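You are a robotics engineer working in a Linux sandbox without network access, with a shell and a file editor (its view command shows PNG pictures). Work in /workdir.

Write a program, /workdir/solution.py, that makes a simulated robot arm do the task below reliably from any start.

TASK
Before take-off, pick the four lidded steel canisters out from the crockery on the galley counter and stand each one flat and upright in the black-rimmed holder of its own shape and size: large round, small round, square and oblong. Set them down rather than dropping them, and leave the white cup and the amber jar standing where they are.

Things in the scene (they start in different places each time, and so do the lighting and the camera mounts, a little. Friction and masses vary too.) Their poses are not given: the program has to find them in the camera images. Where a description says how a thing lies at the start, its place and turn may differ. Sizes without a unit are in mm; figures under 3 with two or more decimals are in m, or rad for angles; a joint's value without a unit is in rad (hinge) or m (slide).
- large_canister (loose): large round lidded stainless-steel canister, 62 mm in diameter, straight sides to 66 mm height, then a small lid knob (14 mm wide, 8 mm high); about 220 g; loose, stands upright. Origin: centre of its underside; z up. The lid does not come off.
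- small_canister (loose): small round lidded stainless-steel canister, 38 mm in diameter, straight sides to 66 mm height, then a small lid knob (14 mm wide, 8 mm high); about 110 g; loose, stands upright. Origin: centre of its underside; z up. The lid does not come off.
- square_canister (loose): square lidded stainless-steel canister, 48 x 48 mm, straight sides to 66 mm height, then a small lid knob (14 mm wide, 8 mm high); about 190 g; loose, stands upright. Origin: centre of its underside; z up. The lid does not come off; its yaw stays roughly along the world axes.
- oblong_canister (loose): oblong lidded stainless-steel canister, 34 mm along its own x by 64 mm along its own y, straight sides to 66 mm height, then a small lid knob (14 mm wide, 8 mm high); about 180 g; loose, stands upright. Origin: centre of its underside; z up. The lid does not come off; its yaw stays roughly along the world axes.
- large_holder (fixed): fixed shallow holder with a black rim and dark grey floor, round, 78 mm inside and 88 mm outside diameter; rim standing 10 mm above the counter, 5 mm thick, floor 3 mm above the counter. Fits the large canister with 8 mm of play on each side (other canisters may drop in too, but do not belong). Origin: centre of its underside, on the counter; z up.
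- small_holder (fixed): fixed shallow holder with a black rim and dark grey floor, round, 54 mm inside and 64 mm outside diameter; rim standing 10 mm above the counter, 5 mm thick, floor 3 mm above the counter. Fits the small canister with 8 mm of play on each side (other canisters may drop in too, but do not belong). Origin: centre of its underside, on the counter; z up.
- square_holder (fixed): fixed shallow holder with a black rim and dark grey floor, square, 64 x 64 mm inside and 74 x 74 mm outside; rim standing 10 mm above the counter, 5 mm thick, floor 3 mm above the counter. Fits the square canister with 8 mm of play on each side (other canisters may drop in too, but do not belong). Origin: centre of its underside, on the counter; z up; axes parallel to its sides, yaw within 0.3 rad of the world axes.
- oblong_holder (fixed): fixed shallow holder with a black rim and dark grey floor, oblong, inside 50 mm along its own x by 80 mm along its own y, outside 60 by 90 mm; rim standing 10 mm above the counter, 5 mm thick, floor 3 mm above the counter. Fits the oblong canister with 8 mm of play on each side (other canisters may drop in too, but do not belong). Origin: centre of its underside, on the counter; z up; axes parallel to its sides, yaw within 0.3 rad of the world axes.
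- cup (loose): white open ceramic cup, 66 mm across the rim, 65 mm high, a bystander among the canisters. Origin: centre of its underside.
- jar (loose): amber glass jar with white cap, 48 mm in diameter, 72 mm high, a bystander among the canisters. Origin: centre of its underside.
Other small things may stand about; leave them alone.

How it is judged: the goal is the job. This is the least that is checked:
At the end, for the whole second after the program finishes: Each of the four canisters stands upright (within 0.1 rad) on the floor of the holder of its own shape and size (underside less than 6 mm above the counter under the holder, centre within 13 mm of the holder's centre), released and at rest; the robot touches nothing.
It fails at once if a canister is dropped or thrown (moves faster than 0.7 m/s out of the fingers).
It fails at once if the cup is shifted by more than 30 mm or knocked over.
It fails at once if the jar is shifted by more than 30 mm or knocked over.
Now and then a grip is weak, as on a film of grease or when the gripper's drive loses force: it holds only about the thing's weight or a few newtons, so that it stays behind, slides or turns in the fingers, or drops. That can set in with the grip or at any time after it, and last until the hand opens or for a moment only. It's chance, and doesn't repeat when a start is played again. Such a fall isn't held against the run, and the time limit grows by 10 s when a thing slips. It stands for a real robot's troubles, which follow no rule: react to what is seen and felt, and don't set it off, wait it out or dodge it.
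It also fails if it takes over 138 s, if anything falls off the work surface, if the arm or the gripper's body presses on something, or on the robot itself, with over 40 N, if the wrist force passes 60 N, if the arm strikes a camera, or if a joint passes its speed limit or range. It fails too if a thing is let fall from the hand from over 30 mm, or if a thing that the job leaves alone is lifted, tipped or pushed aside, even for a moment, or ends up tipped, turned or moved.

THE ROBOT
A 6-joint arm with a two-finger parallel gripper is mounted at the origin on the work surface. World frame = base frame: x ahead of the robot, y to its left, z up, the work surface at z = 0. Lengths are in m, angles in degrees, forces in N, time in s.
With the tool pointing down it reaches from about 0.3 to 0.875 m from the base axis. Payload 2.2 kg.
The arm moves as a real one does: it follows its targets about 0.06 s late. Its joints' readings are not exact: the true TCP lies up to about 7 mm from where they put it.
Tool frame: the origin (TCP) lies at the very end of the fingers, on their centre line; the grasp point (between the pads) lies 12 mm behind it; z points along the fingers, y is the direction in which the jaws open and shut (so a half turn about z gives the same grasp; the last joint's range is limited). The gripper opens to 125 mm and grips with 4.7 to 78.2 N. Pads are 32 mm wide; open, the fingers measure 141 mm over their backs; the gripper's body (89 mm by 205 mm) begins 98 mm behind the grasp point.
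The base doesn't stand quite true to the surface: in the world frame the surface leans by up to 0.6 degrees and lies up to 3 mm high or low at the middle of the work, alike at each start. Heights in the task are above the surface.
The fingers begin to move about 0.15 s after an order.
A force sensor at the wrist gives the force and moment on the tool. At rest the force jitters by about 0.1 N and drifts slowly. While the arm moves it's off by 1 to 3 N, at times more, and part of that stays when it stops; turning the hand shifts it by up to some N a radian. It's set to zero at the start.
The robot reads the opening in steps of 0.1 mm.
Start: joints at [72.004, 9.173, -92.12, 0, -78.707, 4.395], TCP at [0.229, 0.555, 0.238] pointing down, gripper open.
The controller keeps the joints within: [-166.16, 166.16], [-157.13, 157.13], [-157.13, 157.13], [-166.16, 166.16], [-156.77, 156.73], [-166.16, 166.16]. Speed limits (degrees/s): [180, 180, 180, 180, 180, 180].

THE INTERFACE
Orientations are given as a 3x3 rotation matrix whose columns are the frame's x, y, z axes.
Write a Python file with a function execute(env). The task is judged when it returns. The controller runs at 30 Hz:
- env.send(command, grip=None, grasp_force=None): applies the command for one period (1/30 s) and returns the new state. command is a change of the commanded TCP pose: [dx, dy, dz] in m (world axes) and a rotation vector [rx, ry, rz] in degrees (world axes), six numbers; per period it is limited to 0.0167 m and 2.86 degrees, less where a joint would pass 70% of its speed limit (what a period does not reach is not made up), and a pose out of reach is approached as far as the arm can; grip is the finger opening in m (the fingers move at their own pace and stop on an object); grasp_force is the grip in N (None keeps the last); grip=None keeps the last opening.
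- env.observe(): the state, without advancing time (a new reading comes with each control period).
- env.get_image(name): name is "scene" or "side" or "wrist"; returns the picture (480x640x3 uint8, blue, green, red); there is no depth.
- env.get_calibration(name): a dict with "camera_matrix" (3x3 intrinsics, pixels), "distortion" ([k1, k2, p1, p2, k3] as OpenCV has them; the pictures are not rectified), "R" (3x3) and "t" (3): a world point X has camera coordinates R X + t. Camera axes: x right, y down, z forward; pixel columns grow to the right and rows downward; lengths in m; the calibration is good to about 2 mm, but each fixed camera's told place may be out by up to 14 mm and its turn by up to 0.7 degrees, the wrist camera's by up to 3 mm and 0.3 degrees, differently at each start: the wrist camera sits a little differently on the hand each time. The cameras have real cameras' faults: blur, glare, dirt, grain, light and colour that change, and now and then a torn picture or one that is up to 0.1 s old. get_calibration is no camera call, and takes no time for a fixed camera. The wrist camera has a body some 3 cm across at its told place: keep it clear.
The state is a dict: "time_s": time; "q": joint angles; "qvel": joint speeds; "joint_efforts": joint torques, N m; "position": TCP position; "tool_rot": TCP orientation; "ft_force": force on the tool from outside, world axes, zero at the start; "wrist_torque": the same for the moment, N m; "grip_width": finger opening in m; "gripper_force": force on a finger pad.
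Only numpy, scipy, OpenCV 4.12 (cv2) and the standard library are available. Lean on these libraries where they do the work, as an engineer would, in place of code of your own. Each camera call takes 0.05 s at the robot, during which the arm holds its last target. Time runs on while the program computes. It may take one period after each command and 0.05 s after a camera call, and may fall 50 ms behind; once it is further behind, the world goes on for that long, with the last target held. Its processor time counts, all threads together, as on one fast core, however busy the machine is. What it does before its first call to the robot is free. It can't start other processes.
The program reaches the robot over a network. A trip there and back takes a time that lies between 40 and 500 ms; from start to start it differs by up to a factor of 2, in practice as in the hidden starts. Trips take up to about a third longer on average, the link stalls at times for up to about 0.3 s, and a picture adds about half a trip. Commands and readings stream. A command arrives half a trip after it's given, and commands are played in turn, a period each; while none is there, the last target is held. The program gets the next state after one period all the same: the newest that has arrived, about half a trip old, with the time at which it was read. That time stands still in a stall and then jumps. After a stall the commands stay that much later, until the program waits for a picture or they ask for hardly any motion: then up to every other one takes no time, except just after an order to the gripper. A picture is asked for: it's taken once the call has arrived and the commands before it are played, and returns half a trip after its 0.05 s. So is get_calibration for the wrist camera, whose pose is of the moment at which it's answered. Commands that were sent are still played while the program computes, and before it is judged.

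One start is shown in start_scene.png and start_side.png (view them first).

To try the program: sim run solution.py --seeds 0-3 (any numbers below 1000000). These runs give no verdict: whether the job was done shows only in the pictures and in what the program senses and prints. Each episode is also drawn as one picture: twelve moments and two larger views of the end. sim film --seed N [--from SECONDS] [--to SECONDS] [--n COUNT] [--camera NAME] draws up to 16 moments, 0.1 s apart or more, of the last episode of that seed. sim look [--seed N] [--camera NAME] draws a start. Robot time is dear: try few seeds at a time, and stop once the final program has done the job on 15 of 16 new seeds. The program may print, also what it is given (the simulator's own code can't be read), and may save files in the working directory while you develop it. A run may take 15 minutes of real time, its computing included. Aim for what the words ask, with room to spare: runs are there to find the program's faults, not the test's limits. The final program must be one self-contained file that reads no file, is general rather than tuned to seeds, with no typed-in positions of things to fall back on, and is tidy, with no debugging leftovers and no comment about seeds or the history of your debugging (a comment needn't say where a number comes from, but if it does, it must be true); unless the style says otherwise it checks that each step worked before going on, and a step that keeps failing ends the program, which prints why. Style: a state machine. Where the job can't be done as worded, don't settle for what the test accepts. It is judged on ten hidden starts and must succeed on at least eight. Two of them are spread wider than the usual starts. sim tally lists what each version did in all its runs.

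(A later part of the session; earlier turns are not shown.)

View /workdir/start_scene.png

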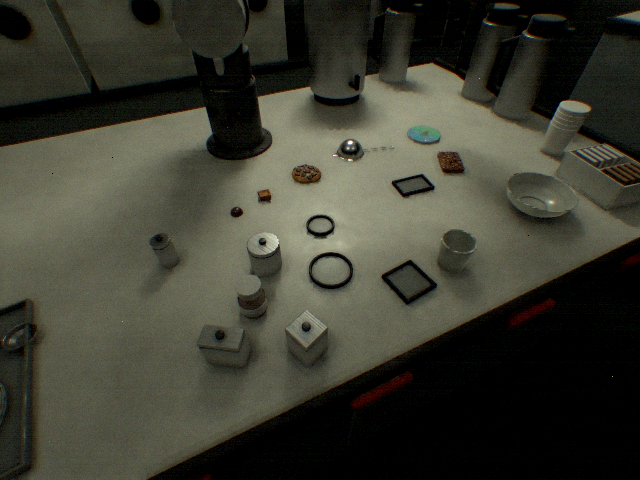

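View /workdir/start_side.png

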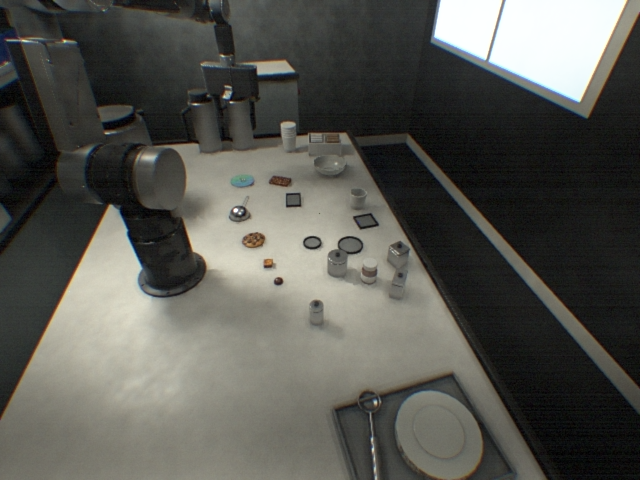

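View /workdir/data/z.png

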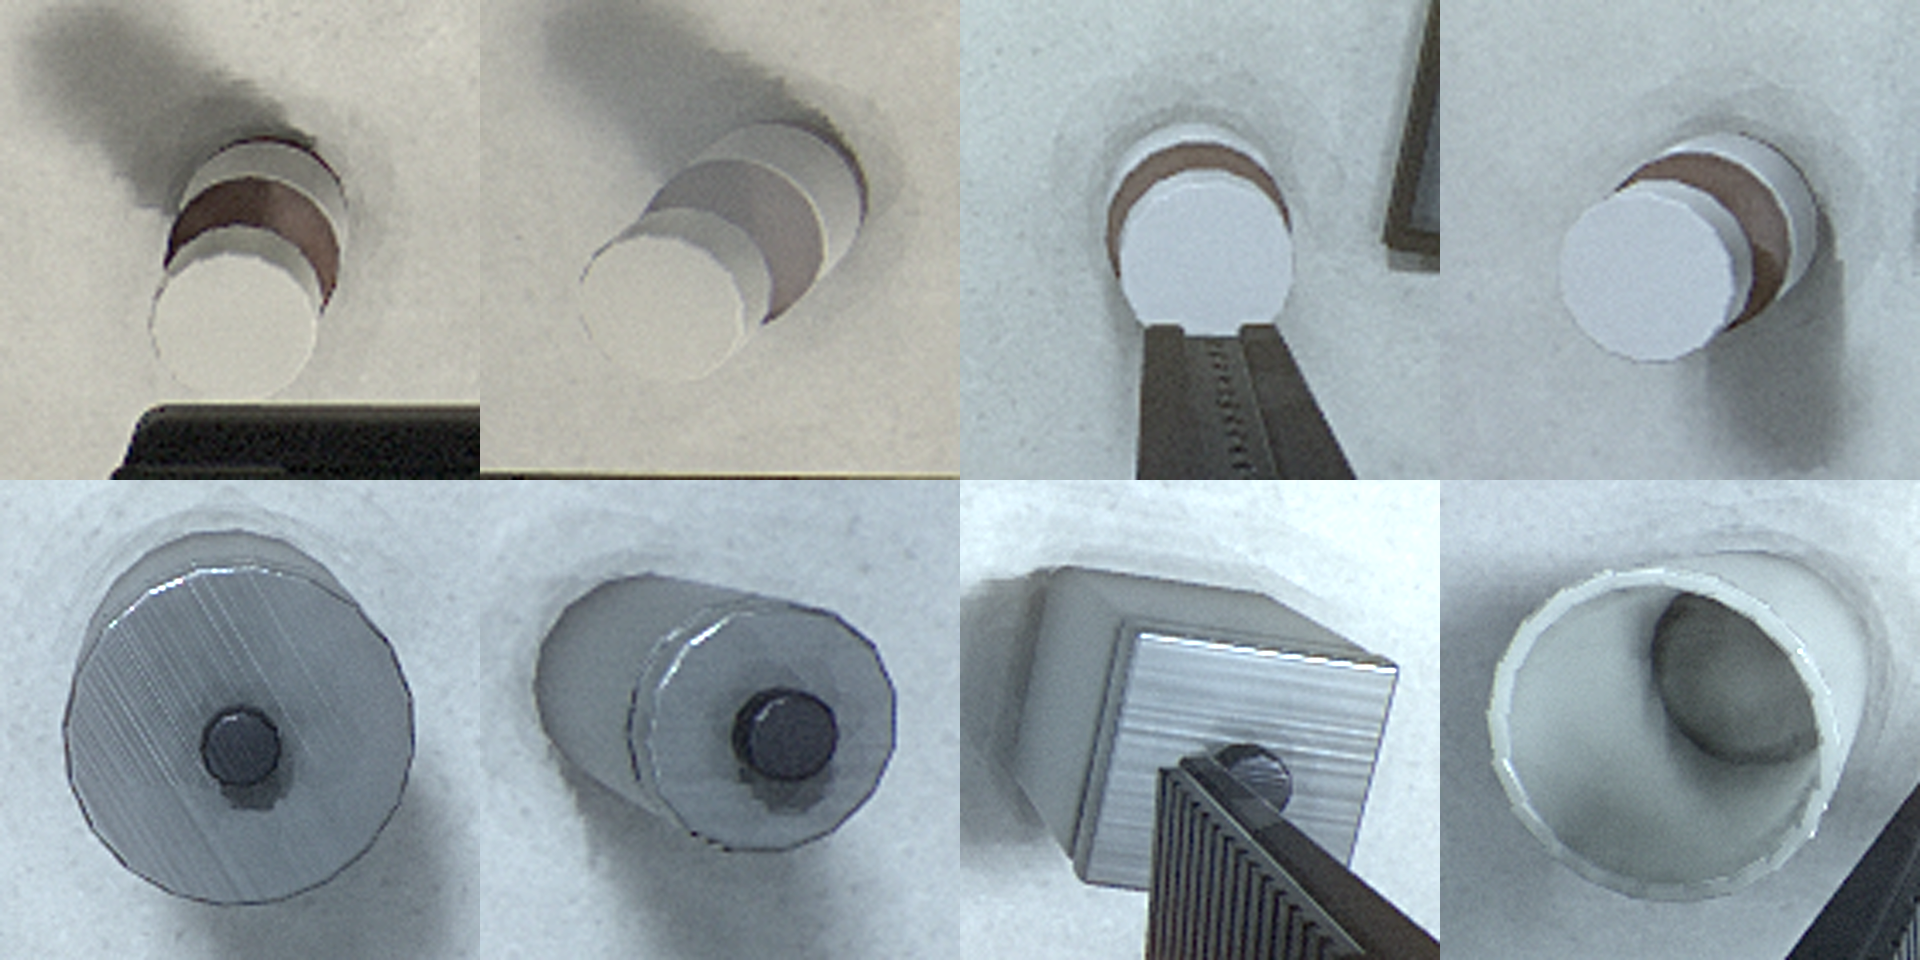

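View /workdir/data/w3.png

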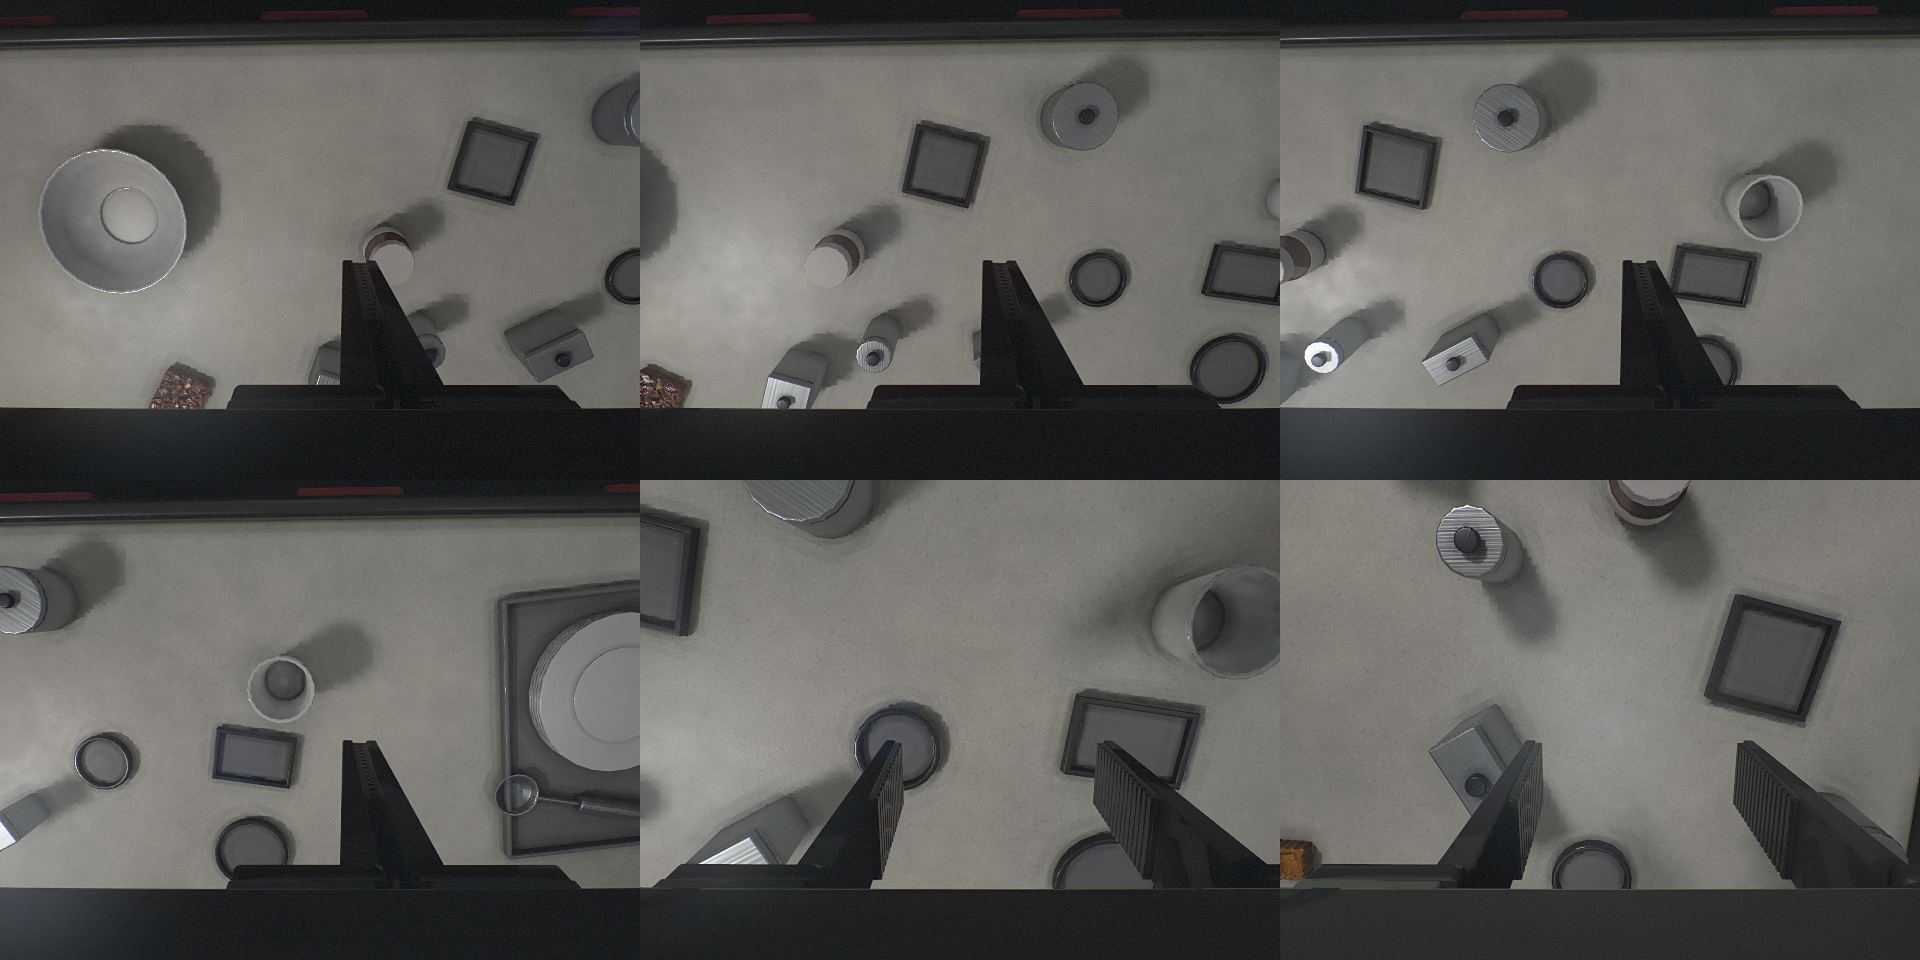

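```bash
cd /workdir; cat > dev/vision.py <<'E'
import itertools
from dataclasses import dataclass, field

import cv2
import numpy as np
from scipy.optimize import linear_sum_assignment
from scipy.spatial.transform import Rotation

cv2.setNumThreads(1)

# ---------------------------------------------------------------- models of the things

BODY_HEIGHT = 0.066
KNOB_TOP = 0.074
RIM_HEIGHT = 0.010
FLOOR_HEIGHT = 0.003

BRIGHT_OUTSIDE, DARK_OUTSIDE, EITHER = 1, -1, 0     # contrast across an edge
NEAR, FAR, ALL = 1, -1, 0                           # part of a loop, as seen from the camera


def outline(half, spacing=0.005):
    """Points and outward normals of a circle (radius,) or a rectangle (half x, half y)."""
    if len(half) == 1:
        count = max(16, int(2 * np.pi * half[0] / spacing))
        angles = np.arange(count) * 2 * np.pi / count
        normals = np.c_[np.cos(angles), np.sin(angles)]
        return normals * half[0], normals
    points, normals = [], []
    for axis, sign in itertools.product((0, 1), (1, -1)):
        normal, along = sign * np.eye(2)[axis], np.eye(2)[1 - axis]
        length = half[1 - axis] - 0.002
        for s in np.linspace(-length, length, int(2 * length / spacing) + 1):
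            points.append(normal * half[axis] + along * s)
            normals.append(normal)
    return np.array(points), np.array(normals)


class Model:
    """A thing's footprint and its edges, given as level loops (half, z, contrast, part)."""

    def __init__(self, half, height, loops, search_loops):
        self.half, self.height, self.search_loops = half, height, search_loops
        self.radius = float(np.linalg.norm(half))
        self.round = len(half) == 1
        self.period = np.pi / 2 if half[0] == half[-1] else np.pi
        rows = []
        for loop_half, z, contrast, part in loops:
            points, normals = outline(loop_half)
            rows.append(np.c_[points, np.tile(z, len(points)), normals,
                              np.tile([contrast, part], (len(points), 1))])
        rows = np.vstack(rows)
        self.points, self.normals = rows[:, :3], rows[:, 3:5]
        self.contrast, self.part = rows[:, 5], rows[:, 6]


def canister_model(*half):
    knob = (0.007,)
    return Model(half, KNOB_TOP,
                 [(half, BODY_HEIGHT, EITHER, ALL), (half, 0.0, EITHER, NEAR),
                  (knob, KNOB_TOP, EITHER, ALL), (knob, KNOB_TOP, BRIGHT_OUTSIDE, FAR),
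                  (knob, BODY_HEIGHT, BRIGHT_OUTSIDE, NEAR)],
                 [(half, EITHER), (knob, BRIGHT_OUTSIDE)])


def holder_model(*half):
    inner = tuple(h - 0.005 for h in half)
    return Model(half, RIM_HEIGHT,
                 [(half, RIM_HEIGHT, BRIGHT_OUTSIDE, FAR), (half, 0.0, BRIGHT_OUTSIDE, NEAR),
                  (inner, RIM_HEIGHT, DARK_OUTSIDE, NEAR), (inner, FLOOR_HEIGHT, DARK_OUTSIDE, FAR)],
                 [(half, BRIGHT_OUTSIDE), (inner, DARK_OUTSIDE)])


MODELS = {
    "large_canister": canister_model(0.031),
    "small_canister": canister_model(0.019),
    "square_canister": canister_model(0.024, 0.024),
    "oblong_canister": canister_model(0.017, 0.032),
    "large_holder": holder_model(0.044),
    "small_holder": holder_model(0.032),
    "square_holder": holder_model(0.037, 0.037),
    "oblong_holder": holder_model(0.030, 0.045),
    "cup": Model((0.033,), 0.065,
                 [((0.033,), 0.065, EITHER, ALL), ((0.030,), 0.065, BRIGHT_OUTSIDE, ALL)],
                 [((0.032,), EITHER)]),
    "jar": Model((0.024,), 0.072,
                 [((0.021,), 0.072, EITHER, ALL), ((0.021,), 0.060, DARK_OUTSIDE, NEAR),
                  ((0.024,), 0.036, BRIGHT_OUTSIDE, NEAR), ((0.024,), 0.0, EITHER, NEAR)],
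                 [((0.021,), EITHER)]),
}

# ---------------------------------------------------------------- vision

SEARCH_AREA = ((0.27, 0.80), (-0.50, 0.50))         # x and y range of the counter that is searched
MAP_CELL = 0.0015


def rot2(angle):
    c, s = np.cos(angle), np.sin(angle)
    return np.array([[c, -s], [s, c]])


def edge_features(image, visible, blur):
    """Per pixel the saturated gradient (2 channels) and its sign-free double-angle form (2)."""
    smooth = cv2.GaussianBlur(image, (0, 0), 0.8)
    gx, gy = cv2.Scharr(smooth, -1, 1, 0), cv2.Scharr(smooth, -1, 0, 1)
    power = gx * gx + gy * gy
    noise = np.median(power[::4, ::4][visible[::4, ::4]]) + 1e-6
    scale = visible / np.sqrt(power + 16 * noise)
    ux, uy = gx * scale, gy * scale
    return cv2.GaussianBlur(cv2.merge([ux, uy, ux * ux - uy * uy, 2 * ux * uy]), (0, 0), blur)


def edge_weights(normals, contrast):
    """Weights whose product with the edge features is 1 on a perfect edge."""
    nx, ny = normals.T
    either = contrast == EITHER
    return np.c_[contrast * nx, contrast * ny, either * (nx * nx - ny * ny), either * 2 * nx * ny]


class View:
    """An undistorted wrist picture with its pose, its edges and the part the hand hides."""

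    def __init__(self, image, calibration, mount, state):
        self.K = np.asarray(calibration["camera_matrix"])
        self.tool_rot, self.tcp = np.asarray(state["tool_rot"]), np.asarray(state["position"])
        self.rot = self.tool_rot @ mount[0]
        self.centre = self.tcp + self.tool_rot @ mount[1]
        self.image = cv2.undistort(image, self.K, np.asarray(calibration["distortion"]))
        grey = cv2.medianBlur(cv2.cvtColor(self.image, cv2.COLOR_BGR2GRAY), 3)
        self.brightness = np.log(grey.astype(np.float32) + 20)
        self.visible = self._clear_of_hand(state["grip_width"])
        self.edges = edge_features(self.brightness, self.visible, 0.8)

    def project(self, points):
        pixels = (points - self.centre) @ (self.rot @ self.K.T)
        return pixels[..., :2] / pixels[..., 2:]

    def _clear_of_hand(self, opening):
        mask = np.zeros(self.brightness.shape, np.uint8)
        mask[5:-5, 5:-5] = 1
        for side in (1, -1):
            finger = [(x, side * (opening / 2 + y), z) for x in (-0.018, 0.018)
                      for y, z in ((-0.003, 0.003), (0.012, 0.003), (-0.003, -0.11), (0.018, -0.11))]
            pixels = self.project(self.tcp + np.array(finger) @ self.tool_rot.T)
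            cv2.fillConvexPoly(mask, cv2.convexHull(pixels.astype(np.int32)), 0)
        body_edge = self.project(self.tcp + self.tool_rot @ [0.022, 0, -0.11])
        mask[int(body_edge[1]):] = 0
        return mask > 0

    def match(self, model, pose, offsets):
        """Edge scores of the poses pose + offsets (x, y, z, yaw), and the share of edges in view."""
        turn = rot2(pose[3])
        arms, normals = model.points[:, :2] @ turn.T, model.normals @ turn.T
        points = np.c_[arms, model.points[:, 2]] + pose[:3]
        facing = np.sum((self.centre - points)[:, :2] * normals, axis=1)
        exposed = model.part * facing >= 0
        pixels = self.project(points)
        col, row = np.clip(pixels, 0, np.array(self.visible.shape[::-1]) - 1).astype(int).T
        seen = exposed & self.visible[row, col]
        share = seen.sum() / exposed.sum()
        if share < 0.35:
            return np.zeros(len(offsets)), 0.0
        points, pixels, arms, normals = points[seen], pixels[seen], arms[seen], normals[seen]
        along = self.project(points + 0.001 * np.c_[-normals[:, 1], normals[:, 0], 0 * arms[:, 0]]) - pixels
        across = np.c_[-along[:, 1], along[:, 0]] / np.linalg.norm(along, axis=1, keepdims=True)
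        swing = np.c_[-arms[:, 1], arms[:, 0], 0 * arms[:, 0]]
        moved = points + offsets[:, None, :3] + offsets[:, None, 3:] * swing
        samples = cv2.remap(self.edges, self.project(moved).astype(np.float32), None, cv2.INTER_LINEAR)
        weights = edge_weights(across, model.contrast[seen])
        return samples.reshape(len(offsets), -1) @ weights.ravel() / len(points), share


def match_views(views, model, pose, offsets):
    total, weight = np.zeros(len(offsets)), 1e-9
    for view in views:
        scores, share = view.match(model, pose, offsets)
        total, weight = total + scores * share, weight + share
    return total / max(weight, 0.75)


def fit_pose(views, model, pose, reach, height_reach=0.0):
    """Coarse-to-fine grid search for the best pose (x, y, z, yaw) near a guess; also its score."""
    pose = np.array(pose, float)
    spans = np.array([reach, reach, height_reach, 0.0 if model.round else 0.12])
    steps = np.array([0.0015, 0.0015, 0.003, 0.06])
    for _ in range(5):
        axes = [np.arange(-n, n + 1) * step for n, step in zip(np.round(spans / steps), steps)]
        offsets = np.stack(np.meshgrid(*axes), -1).reshape(-1, 4)
        scores = match_views(views, model, pose, offsets)
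        if scores.max() <= 0:
            break
        pose += offsets[scores.argmax()]
        steps = steps * 0.6
        spans = np.where(spans > 0, steps, 0)
    return pose, scores.max()


def plan_view(views, z):
    """Edge features on the level plane at height z (rows: y, columns: x), averaged over the views."""
    (x0, x1), (y0, y1) = SEARCH_AREA
    size = int((x1 - x0) / MAP_CELL), int((y1 - y0) / MAP_CELL)
    total, count = 0, 0
    for view in views:
        plane = np.c_[[MAP_CELL, 0, 0], [0, MAP_CELL, 0], np.array([x0, y0, z]) - view.centre]
        homography = view.K @ view.rot.T @ plane
        image = cv2.warpPerspective(view.brightness, homography, size,
                                    flags=cv2.WARP_INVERSE_MAP | cv2.INTER_LINEAR)
        visible = cv2.warpPerspective(view.visible.astype(np.uint8), homography, size,
                                      flags=cv2.WARP_INVERSE_MAP | cv2.INTER_NEAREST)
        total, count = total + edge_features(image, visible > 0, 0.8), count + visible
    return cv2.split(total / np.maximum(count, 1.5).astype(np.float32)[..., None])


def candidates(plan, model, count):
    """The places (x, y, yaw) at which the model's top edges fit the plan view best."""
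    yaws = [0.0] if model.round else np.arange(0, model.period - 0.01, np.pi / 20)
    size = int(model.radius / MAP_CELL) + 2
    maps = []
    for yaw in yaws:
        kernel = np.zeros((2 * size + 1, 2 * size + 1, 4), np.float32)
        for half, contrast in model.search_loops:
            points, normals = outline(half, MAP_CELL)
            col, row = (np.round(points @ rot2(yaw).T / MAP_CELL).astype(int) + size).T
            weights = edge_weights(normals @ rot2(yaw).T, np.full(len(points), contrast))
            np.add.at(kernel, (row, col), weights / np.sqrt(len(points)))
        maps.append(sum(cv2.filter2D(channel, -1, part) for channel, part in zip(plan, cv2.split(kernel))
                        if part.any()))
    maps = np.array(maps)
    best, found = maps.max(axis=0), []
    for _ in range(count):
        col, row = cv2.minMaxLoc(best)[3]
        found.append((SEARCH_AREA[0][0] + col * MAP_CELL, SEARCH_AREA[1][0] + row * MAP_CELL,
                      yaws[maps[:, row, col].argmax()]))
        cv2.circle(best, (col, row), int(0.02 / MAP_CELL), -1e9, -1)
    return found
E
cat > dev/t1.py <<'E'
import sys,pickle,time; sys.path.insert(0,'dev')
from vision import *
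np.set_printoptions(precision=4,suppress=True,linewidth=150)
def load(k):
    sh,log=pickle.load(open(f'data/c{k}.pkl','rb'))
    n,i,s,c,s2=sh[2];T=s2['tool_rot'];R=c['R'];mount=(T.T@R.T,T.T@(-R.T@c['t']-s2['position']))
    return [View(i,c,mount,s) for n,i,s,c,s2 in sh[2:]]
def draw(v,things,sc=2):
    im=cv2.resize(v.image,None,fx=sc,fy=sc,interpolation=cv2.INTER_CUBIC); im=cv2.convertScaleAbs(im,alpha=1.3)
    cs,_=cv2.findContours(v.visible.astype(np.uint8),cv2.RETR_LIST,cv2.CHAIN_APPROX_SIMPLE); cv2.drawContours(im,[c*sc for c in cs],-1,(255,0,0))
    for n,p in things.items():
        m=MODELS[n];T=rot2(p[3]);P=np.c_[m.points[:,:2]@T.T,m.points[:,2]]+p[:3]
        f=np.sum((v.centre-P)[:,:2]*(m.normals@T.T),1)*m.part>=0
        for u in v.project(P[f]): cv2.circle(im,tuple(np.round((u+.5)*sc-.5).astype(int)),1,(0,0,255),-1)
    return im
if __name__=='__main__':
  for k in range(4):
    t=time.process_time();V=load(k);S=V[:4]; t1=time.process_time()
    lo,hi=plan_view(S,0.007),plan_view(S,0.068);th={}; print('---',k,t1-t,time.process_time()-t1)
    tc=tf=0
    for n,m in MODELS.items():
        t=time.process_time();C=candidates(lo if m.height<.02 else hi,m,4);t1=time.process_time()
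        r=[fit_pose(S,m,(x,y,0,a),0.003,0.009) for x,y,a in C];tc+=t1-t;tf+=time.process_time()-t1
        b=max(r,key=lambda a:a[1]);th[n]=b[0];print(n,b[0],np.array([a[1] for a in r]).round(2), [(fit_pose([v],m,b[0],0.006)[0]-b[0])[:2].round(4)*1e3 for v in V[4:] if v.match(m,b[0],np.zeros((1,4)))[1]>.8])
    print(tc,tf)
    cv2.imwrite(f'data/o{k}.png',np.vstack([np.hstack([draw(v,th)[:820] for v in V[i:i+2]]) for i in (0,2)]))
E
python3 dev/t1.py
```

```text
--- 0 0.07100898999999994 0.06434951999999994
large_canister [ 0.5578  0.3232 -0.004   0.    ] [0.42 0.48 0.5  0.26] []
small_canister [ 0.6449  0.0715 -0.0036  0.    ] [0.66 0.55 0.45 0.27] [array([-1.2,  0. ])]
square_canister [ 0.6392  0.2101 -0.0034  1.2414] [0.59 0.45 0.37 0.21] [array([-0.5, -1.8])]
oblong_canister [ 0.5568  0.3224 -0.0035  2.8952] [0.67 0.42 0.36 0.25] []
large_holder [ 0.618  -0.0982 -0.0072  0.    ] [0.89 0.35 0.26 0.63] [array([-1. , -0.3])]
small_holder [ 0.5619 -0.3779 -0.0052  0.    ] [0.92 0.42 0.43 0.27] []
square_holder [ 0.4044 -0.1427 -0.0049 -0.0686] [0.34 0.85 0.33 0.29] []
oblong_holder [ 0.4684  0.165  -0.0036  2.8961] [0.81 0.5  0.41 0.32] [array([-0.7, -3.7])]
cup [ 0.5774 -0.343  -0.0058  0.    ] [0.48 0.5  0.48 0.33] []
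jar [ 0.5035 -0.4804 -0.0093  0.    ] [0.29 0.33 0.28 0.18] []
1.9844270699999997 0.3251656200000004
--- 1 0.0561678299999997 0.04678363000000019
large_canister [ 0.6625  0.1224 -0.0082  0.    ] [0.48 0.48 0.22 0.2 ] [array([-1.9,  2.2])]
small_canister [ 0.4978 -0.2021 -0.0041  0.    ] [0.51 0.47 0.25 0.23] []
square_canister [ 0.6108 -0.3223 -0.0066  0.5183] [0.62 0.25 0.19 0.23] []
oblong_canister [ 0.7998  0.2119 -0.007  -0.0378] [0.41 0.38 0.34 0.34] []
large_holder [ 0.4214 -0.1045 -0.0033  0.    ] [0.35 0.46 0.2  0.21] []
small_holder [ 0.6818 -0.1006 -0.0063  0.    ] [0.54 0.39 0.33 0.28] []
square_holder [ 0.4847  0.364  -0.0072 -0.096 ] [0.91 0.39 0.32 0.36] []
oblong_holder [ 0.6619  0.2281 -0.0105  0.1201] [0.6  0.45 0.38 0.41] []
cup [ 0.6635  0.1225 -0.0039  0.    ] [0.23 0.23 0.31 0.31] [array([-3.8,  2.5])]
jar [ 0.5889 -0.1469 -0.0048  0.    ] [0.26 0.2  0.22 0.44] [array([-6. , -3.1])]
1.9305323490000004 0.30055613999999986
--- 2 0.04655386000000039 0.0448834800000002
large_canister [ 0.5648 -0.0943 -0.0036  0.    ] [0.62 0.43 0.32 0.5 ] [array([0.7, 0. ])]
small_canister [ 0.5835 -0.187  -0.0068  0.    ] [0.64 0.4  0.32 0.21] [array([0.7, 0.5])]
square_canister [ 0.6262  0.0948 -0.0023  1.4267] [0.56 0.34 0.18 0.33] []
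oblong_canister [ 0.5231 -0.3385 -0.0075  0.2268] [0.37 0.41 0.22 0.71] []
large_holder [ 0.418  -0.1889 -0.0054  0.    ] [0.86 0.49 0.27 0.24] []
small_holder [ 0.5015  0.0191 -0.004   0.    ] [0.79 0.45 0.42 0.4 ] []
square_holder [ 0.5955  0.1905 -0.0044  1.4085] [0.72 0.39 0.55 0.37] [array([ 0.2, -1.9])]
oblong_holder [ 0.4515  0.2058 -0.0012  2.9485] [0.81 0.41 0.41 0.32] [array([ 1.8, -2. ])]
cup [ 0.5271  0.0536 -0.0047  0.    ] [0.4  0.28 0.23 0.33] [array([0., 0.])]
jar [ 0.5792  0.2857 -0.0024  0.    ] [0.21 0.65 0.24 0.2 ] []
1.9554754890000012 0.3484973999999976
--- 3 0.05095562999999892 0.053820030000000685
large_canister [ 0.701   0.004  -0.0063  0.    ] [0.63 0.47 0.42 0.19] []
small_canister [ 0.4616  0.2073 -0.0008  0.    ] [0.66 0.44 0.31 0.44] [array([2. , 0.7])]
square_canister [ 0.4608  0.0688 -0.0024  0.8368] [0.41 0.29 0.41 0.35] []
oblong_canister [ 0.4566  0.0671 -0.0067  0.5261] [0.66 0.37 0.38 0.37] []
large_holder [ 0.4077 -0.2013 -0.0055  0.    ] [0.93 0.3  0.27 0.29] []
small_holder [ 0.5233 -0.0375 -0.0066  0.    ] [0.83 0.38 0.37 0.41] []
square_holder [ 0.6526  0.1355 -0.0064  1.3218] [0.78 0.36 0.37 0.37] [array([0.7, 0.9])]
oblong_holder [ 0.5268 -0.2074 -0.0112  2.9845] [0.81 0.46 0.41 0.46] []
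cup [ 0.6152 -0.2436 -0.007   0.    ] [0.58 0.26 0.33 0.3 ] []
jar [ 0.5611  0.2483 -0.0037  0.    ] [0.32 0.63 0.35 0.24] []
1.9470442000000006 0.34620543999999676
```

View /workdir/data/o1.png

View /workdir/data/o2.png

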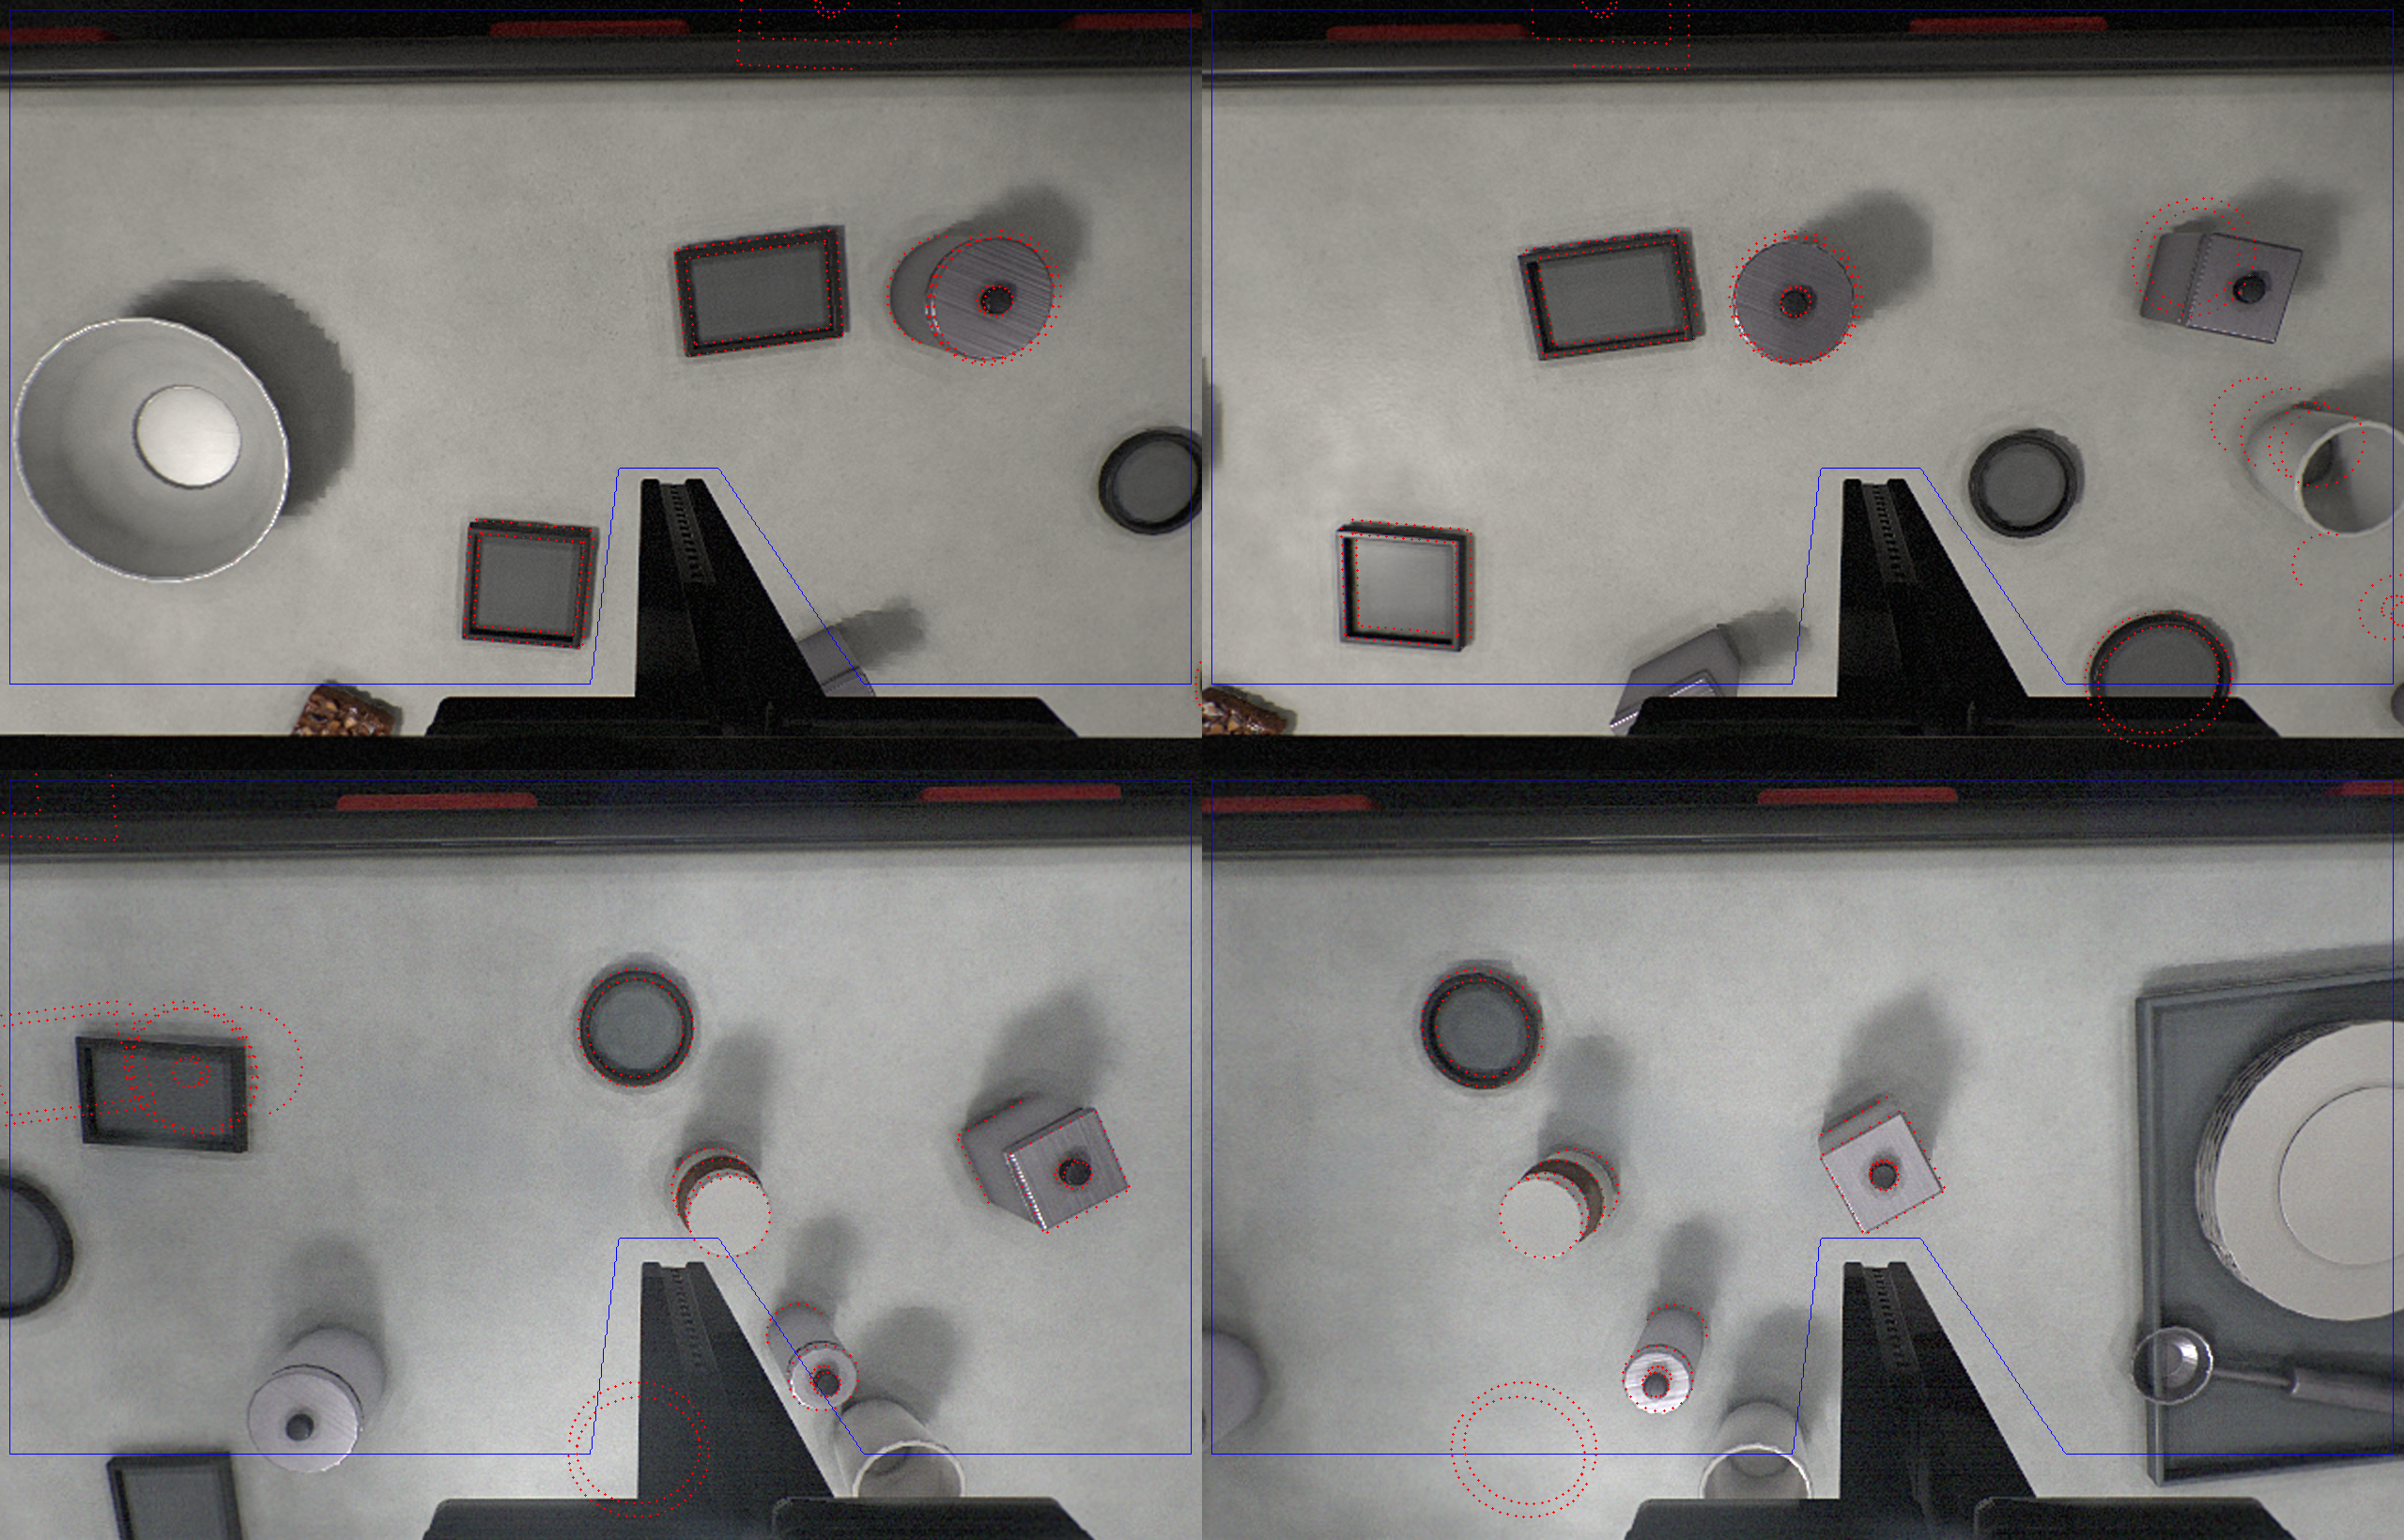

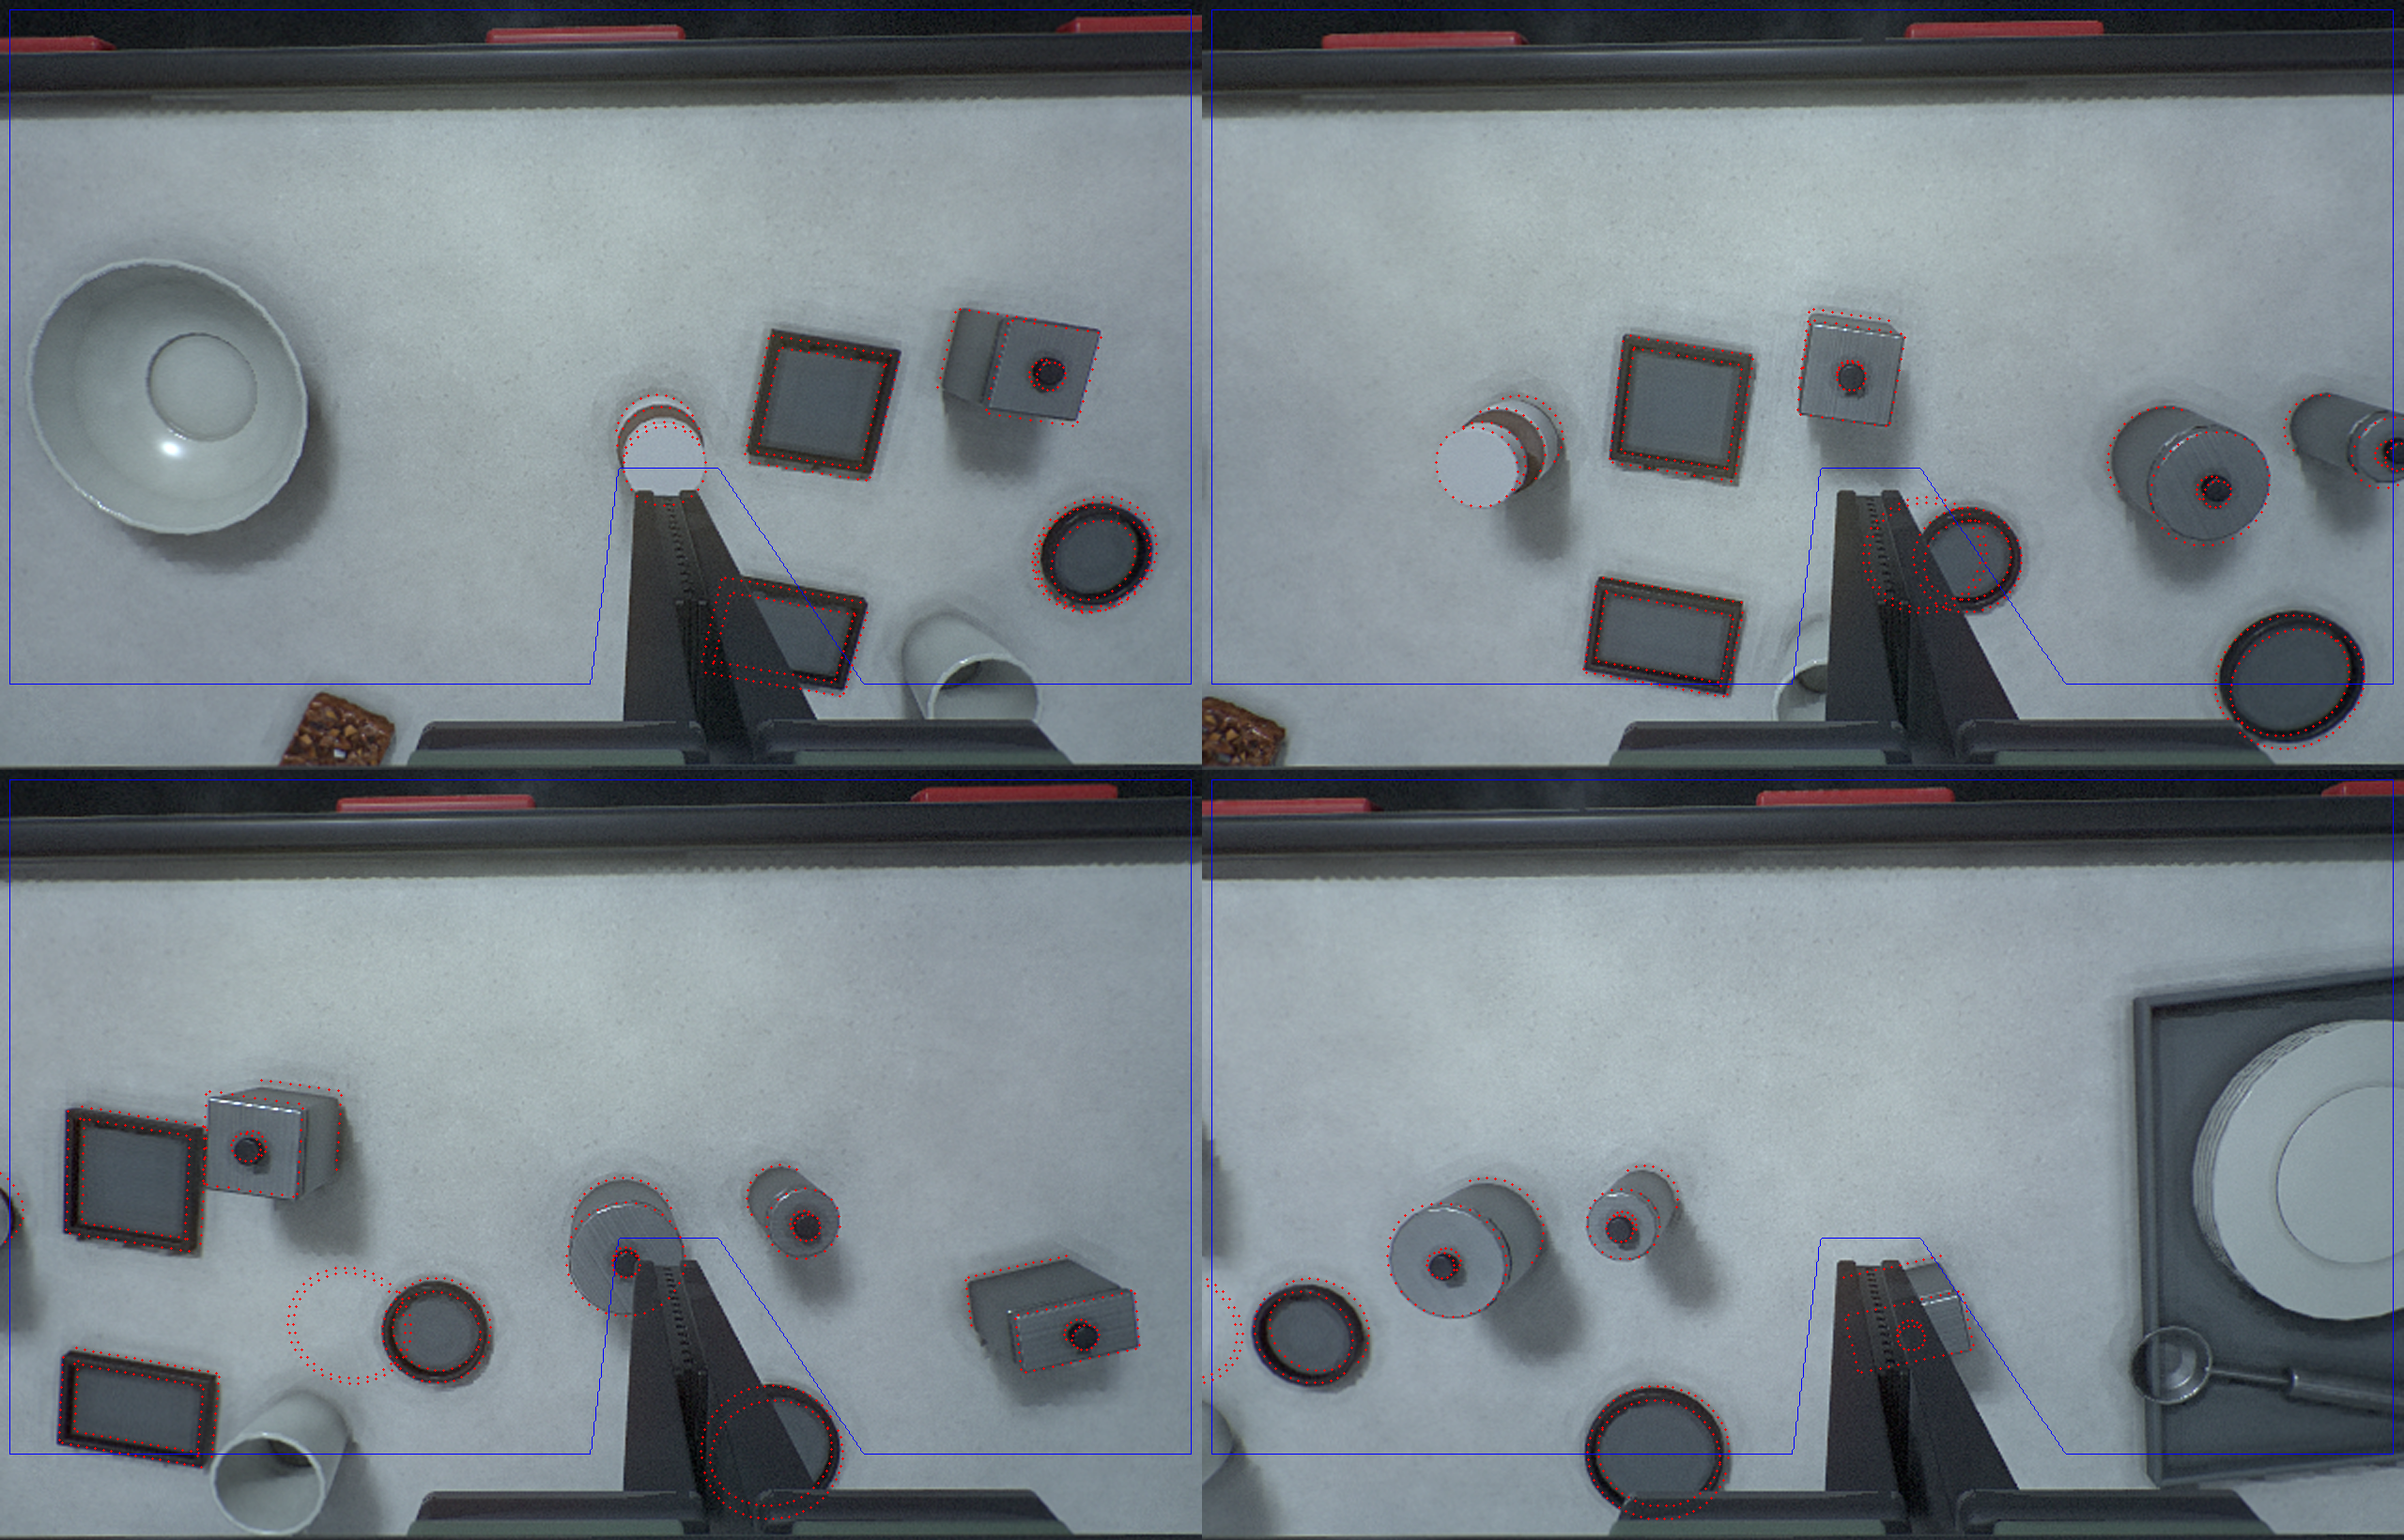

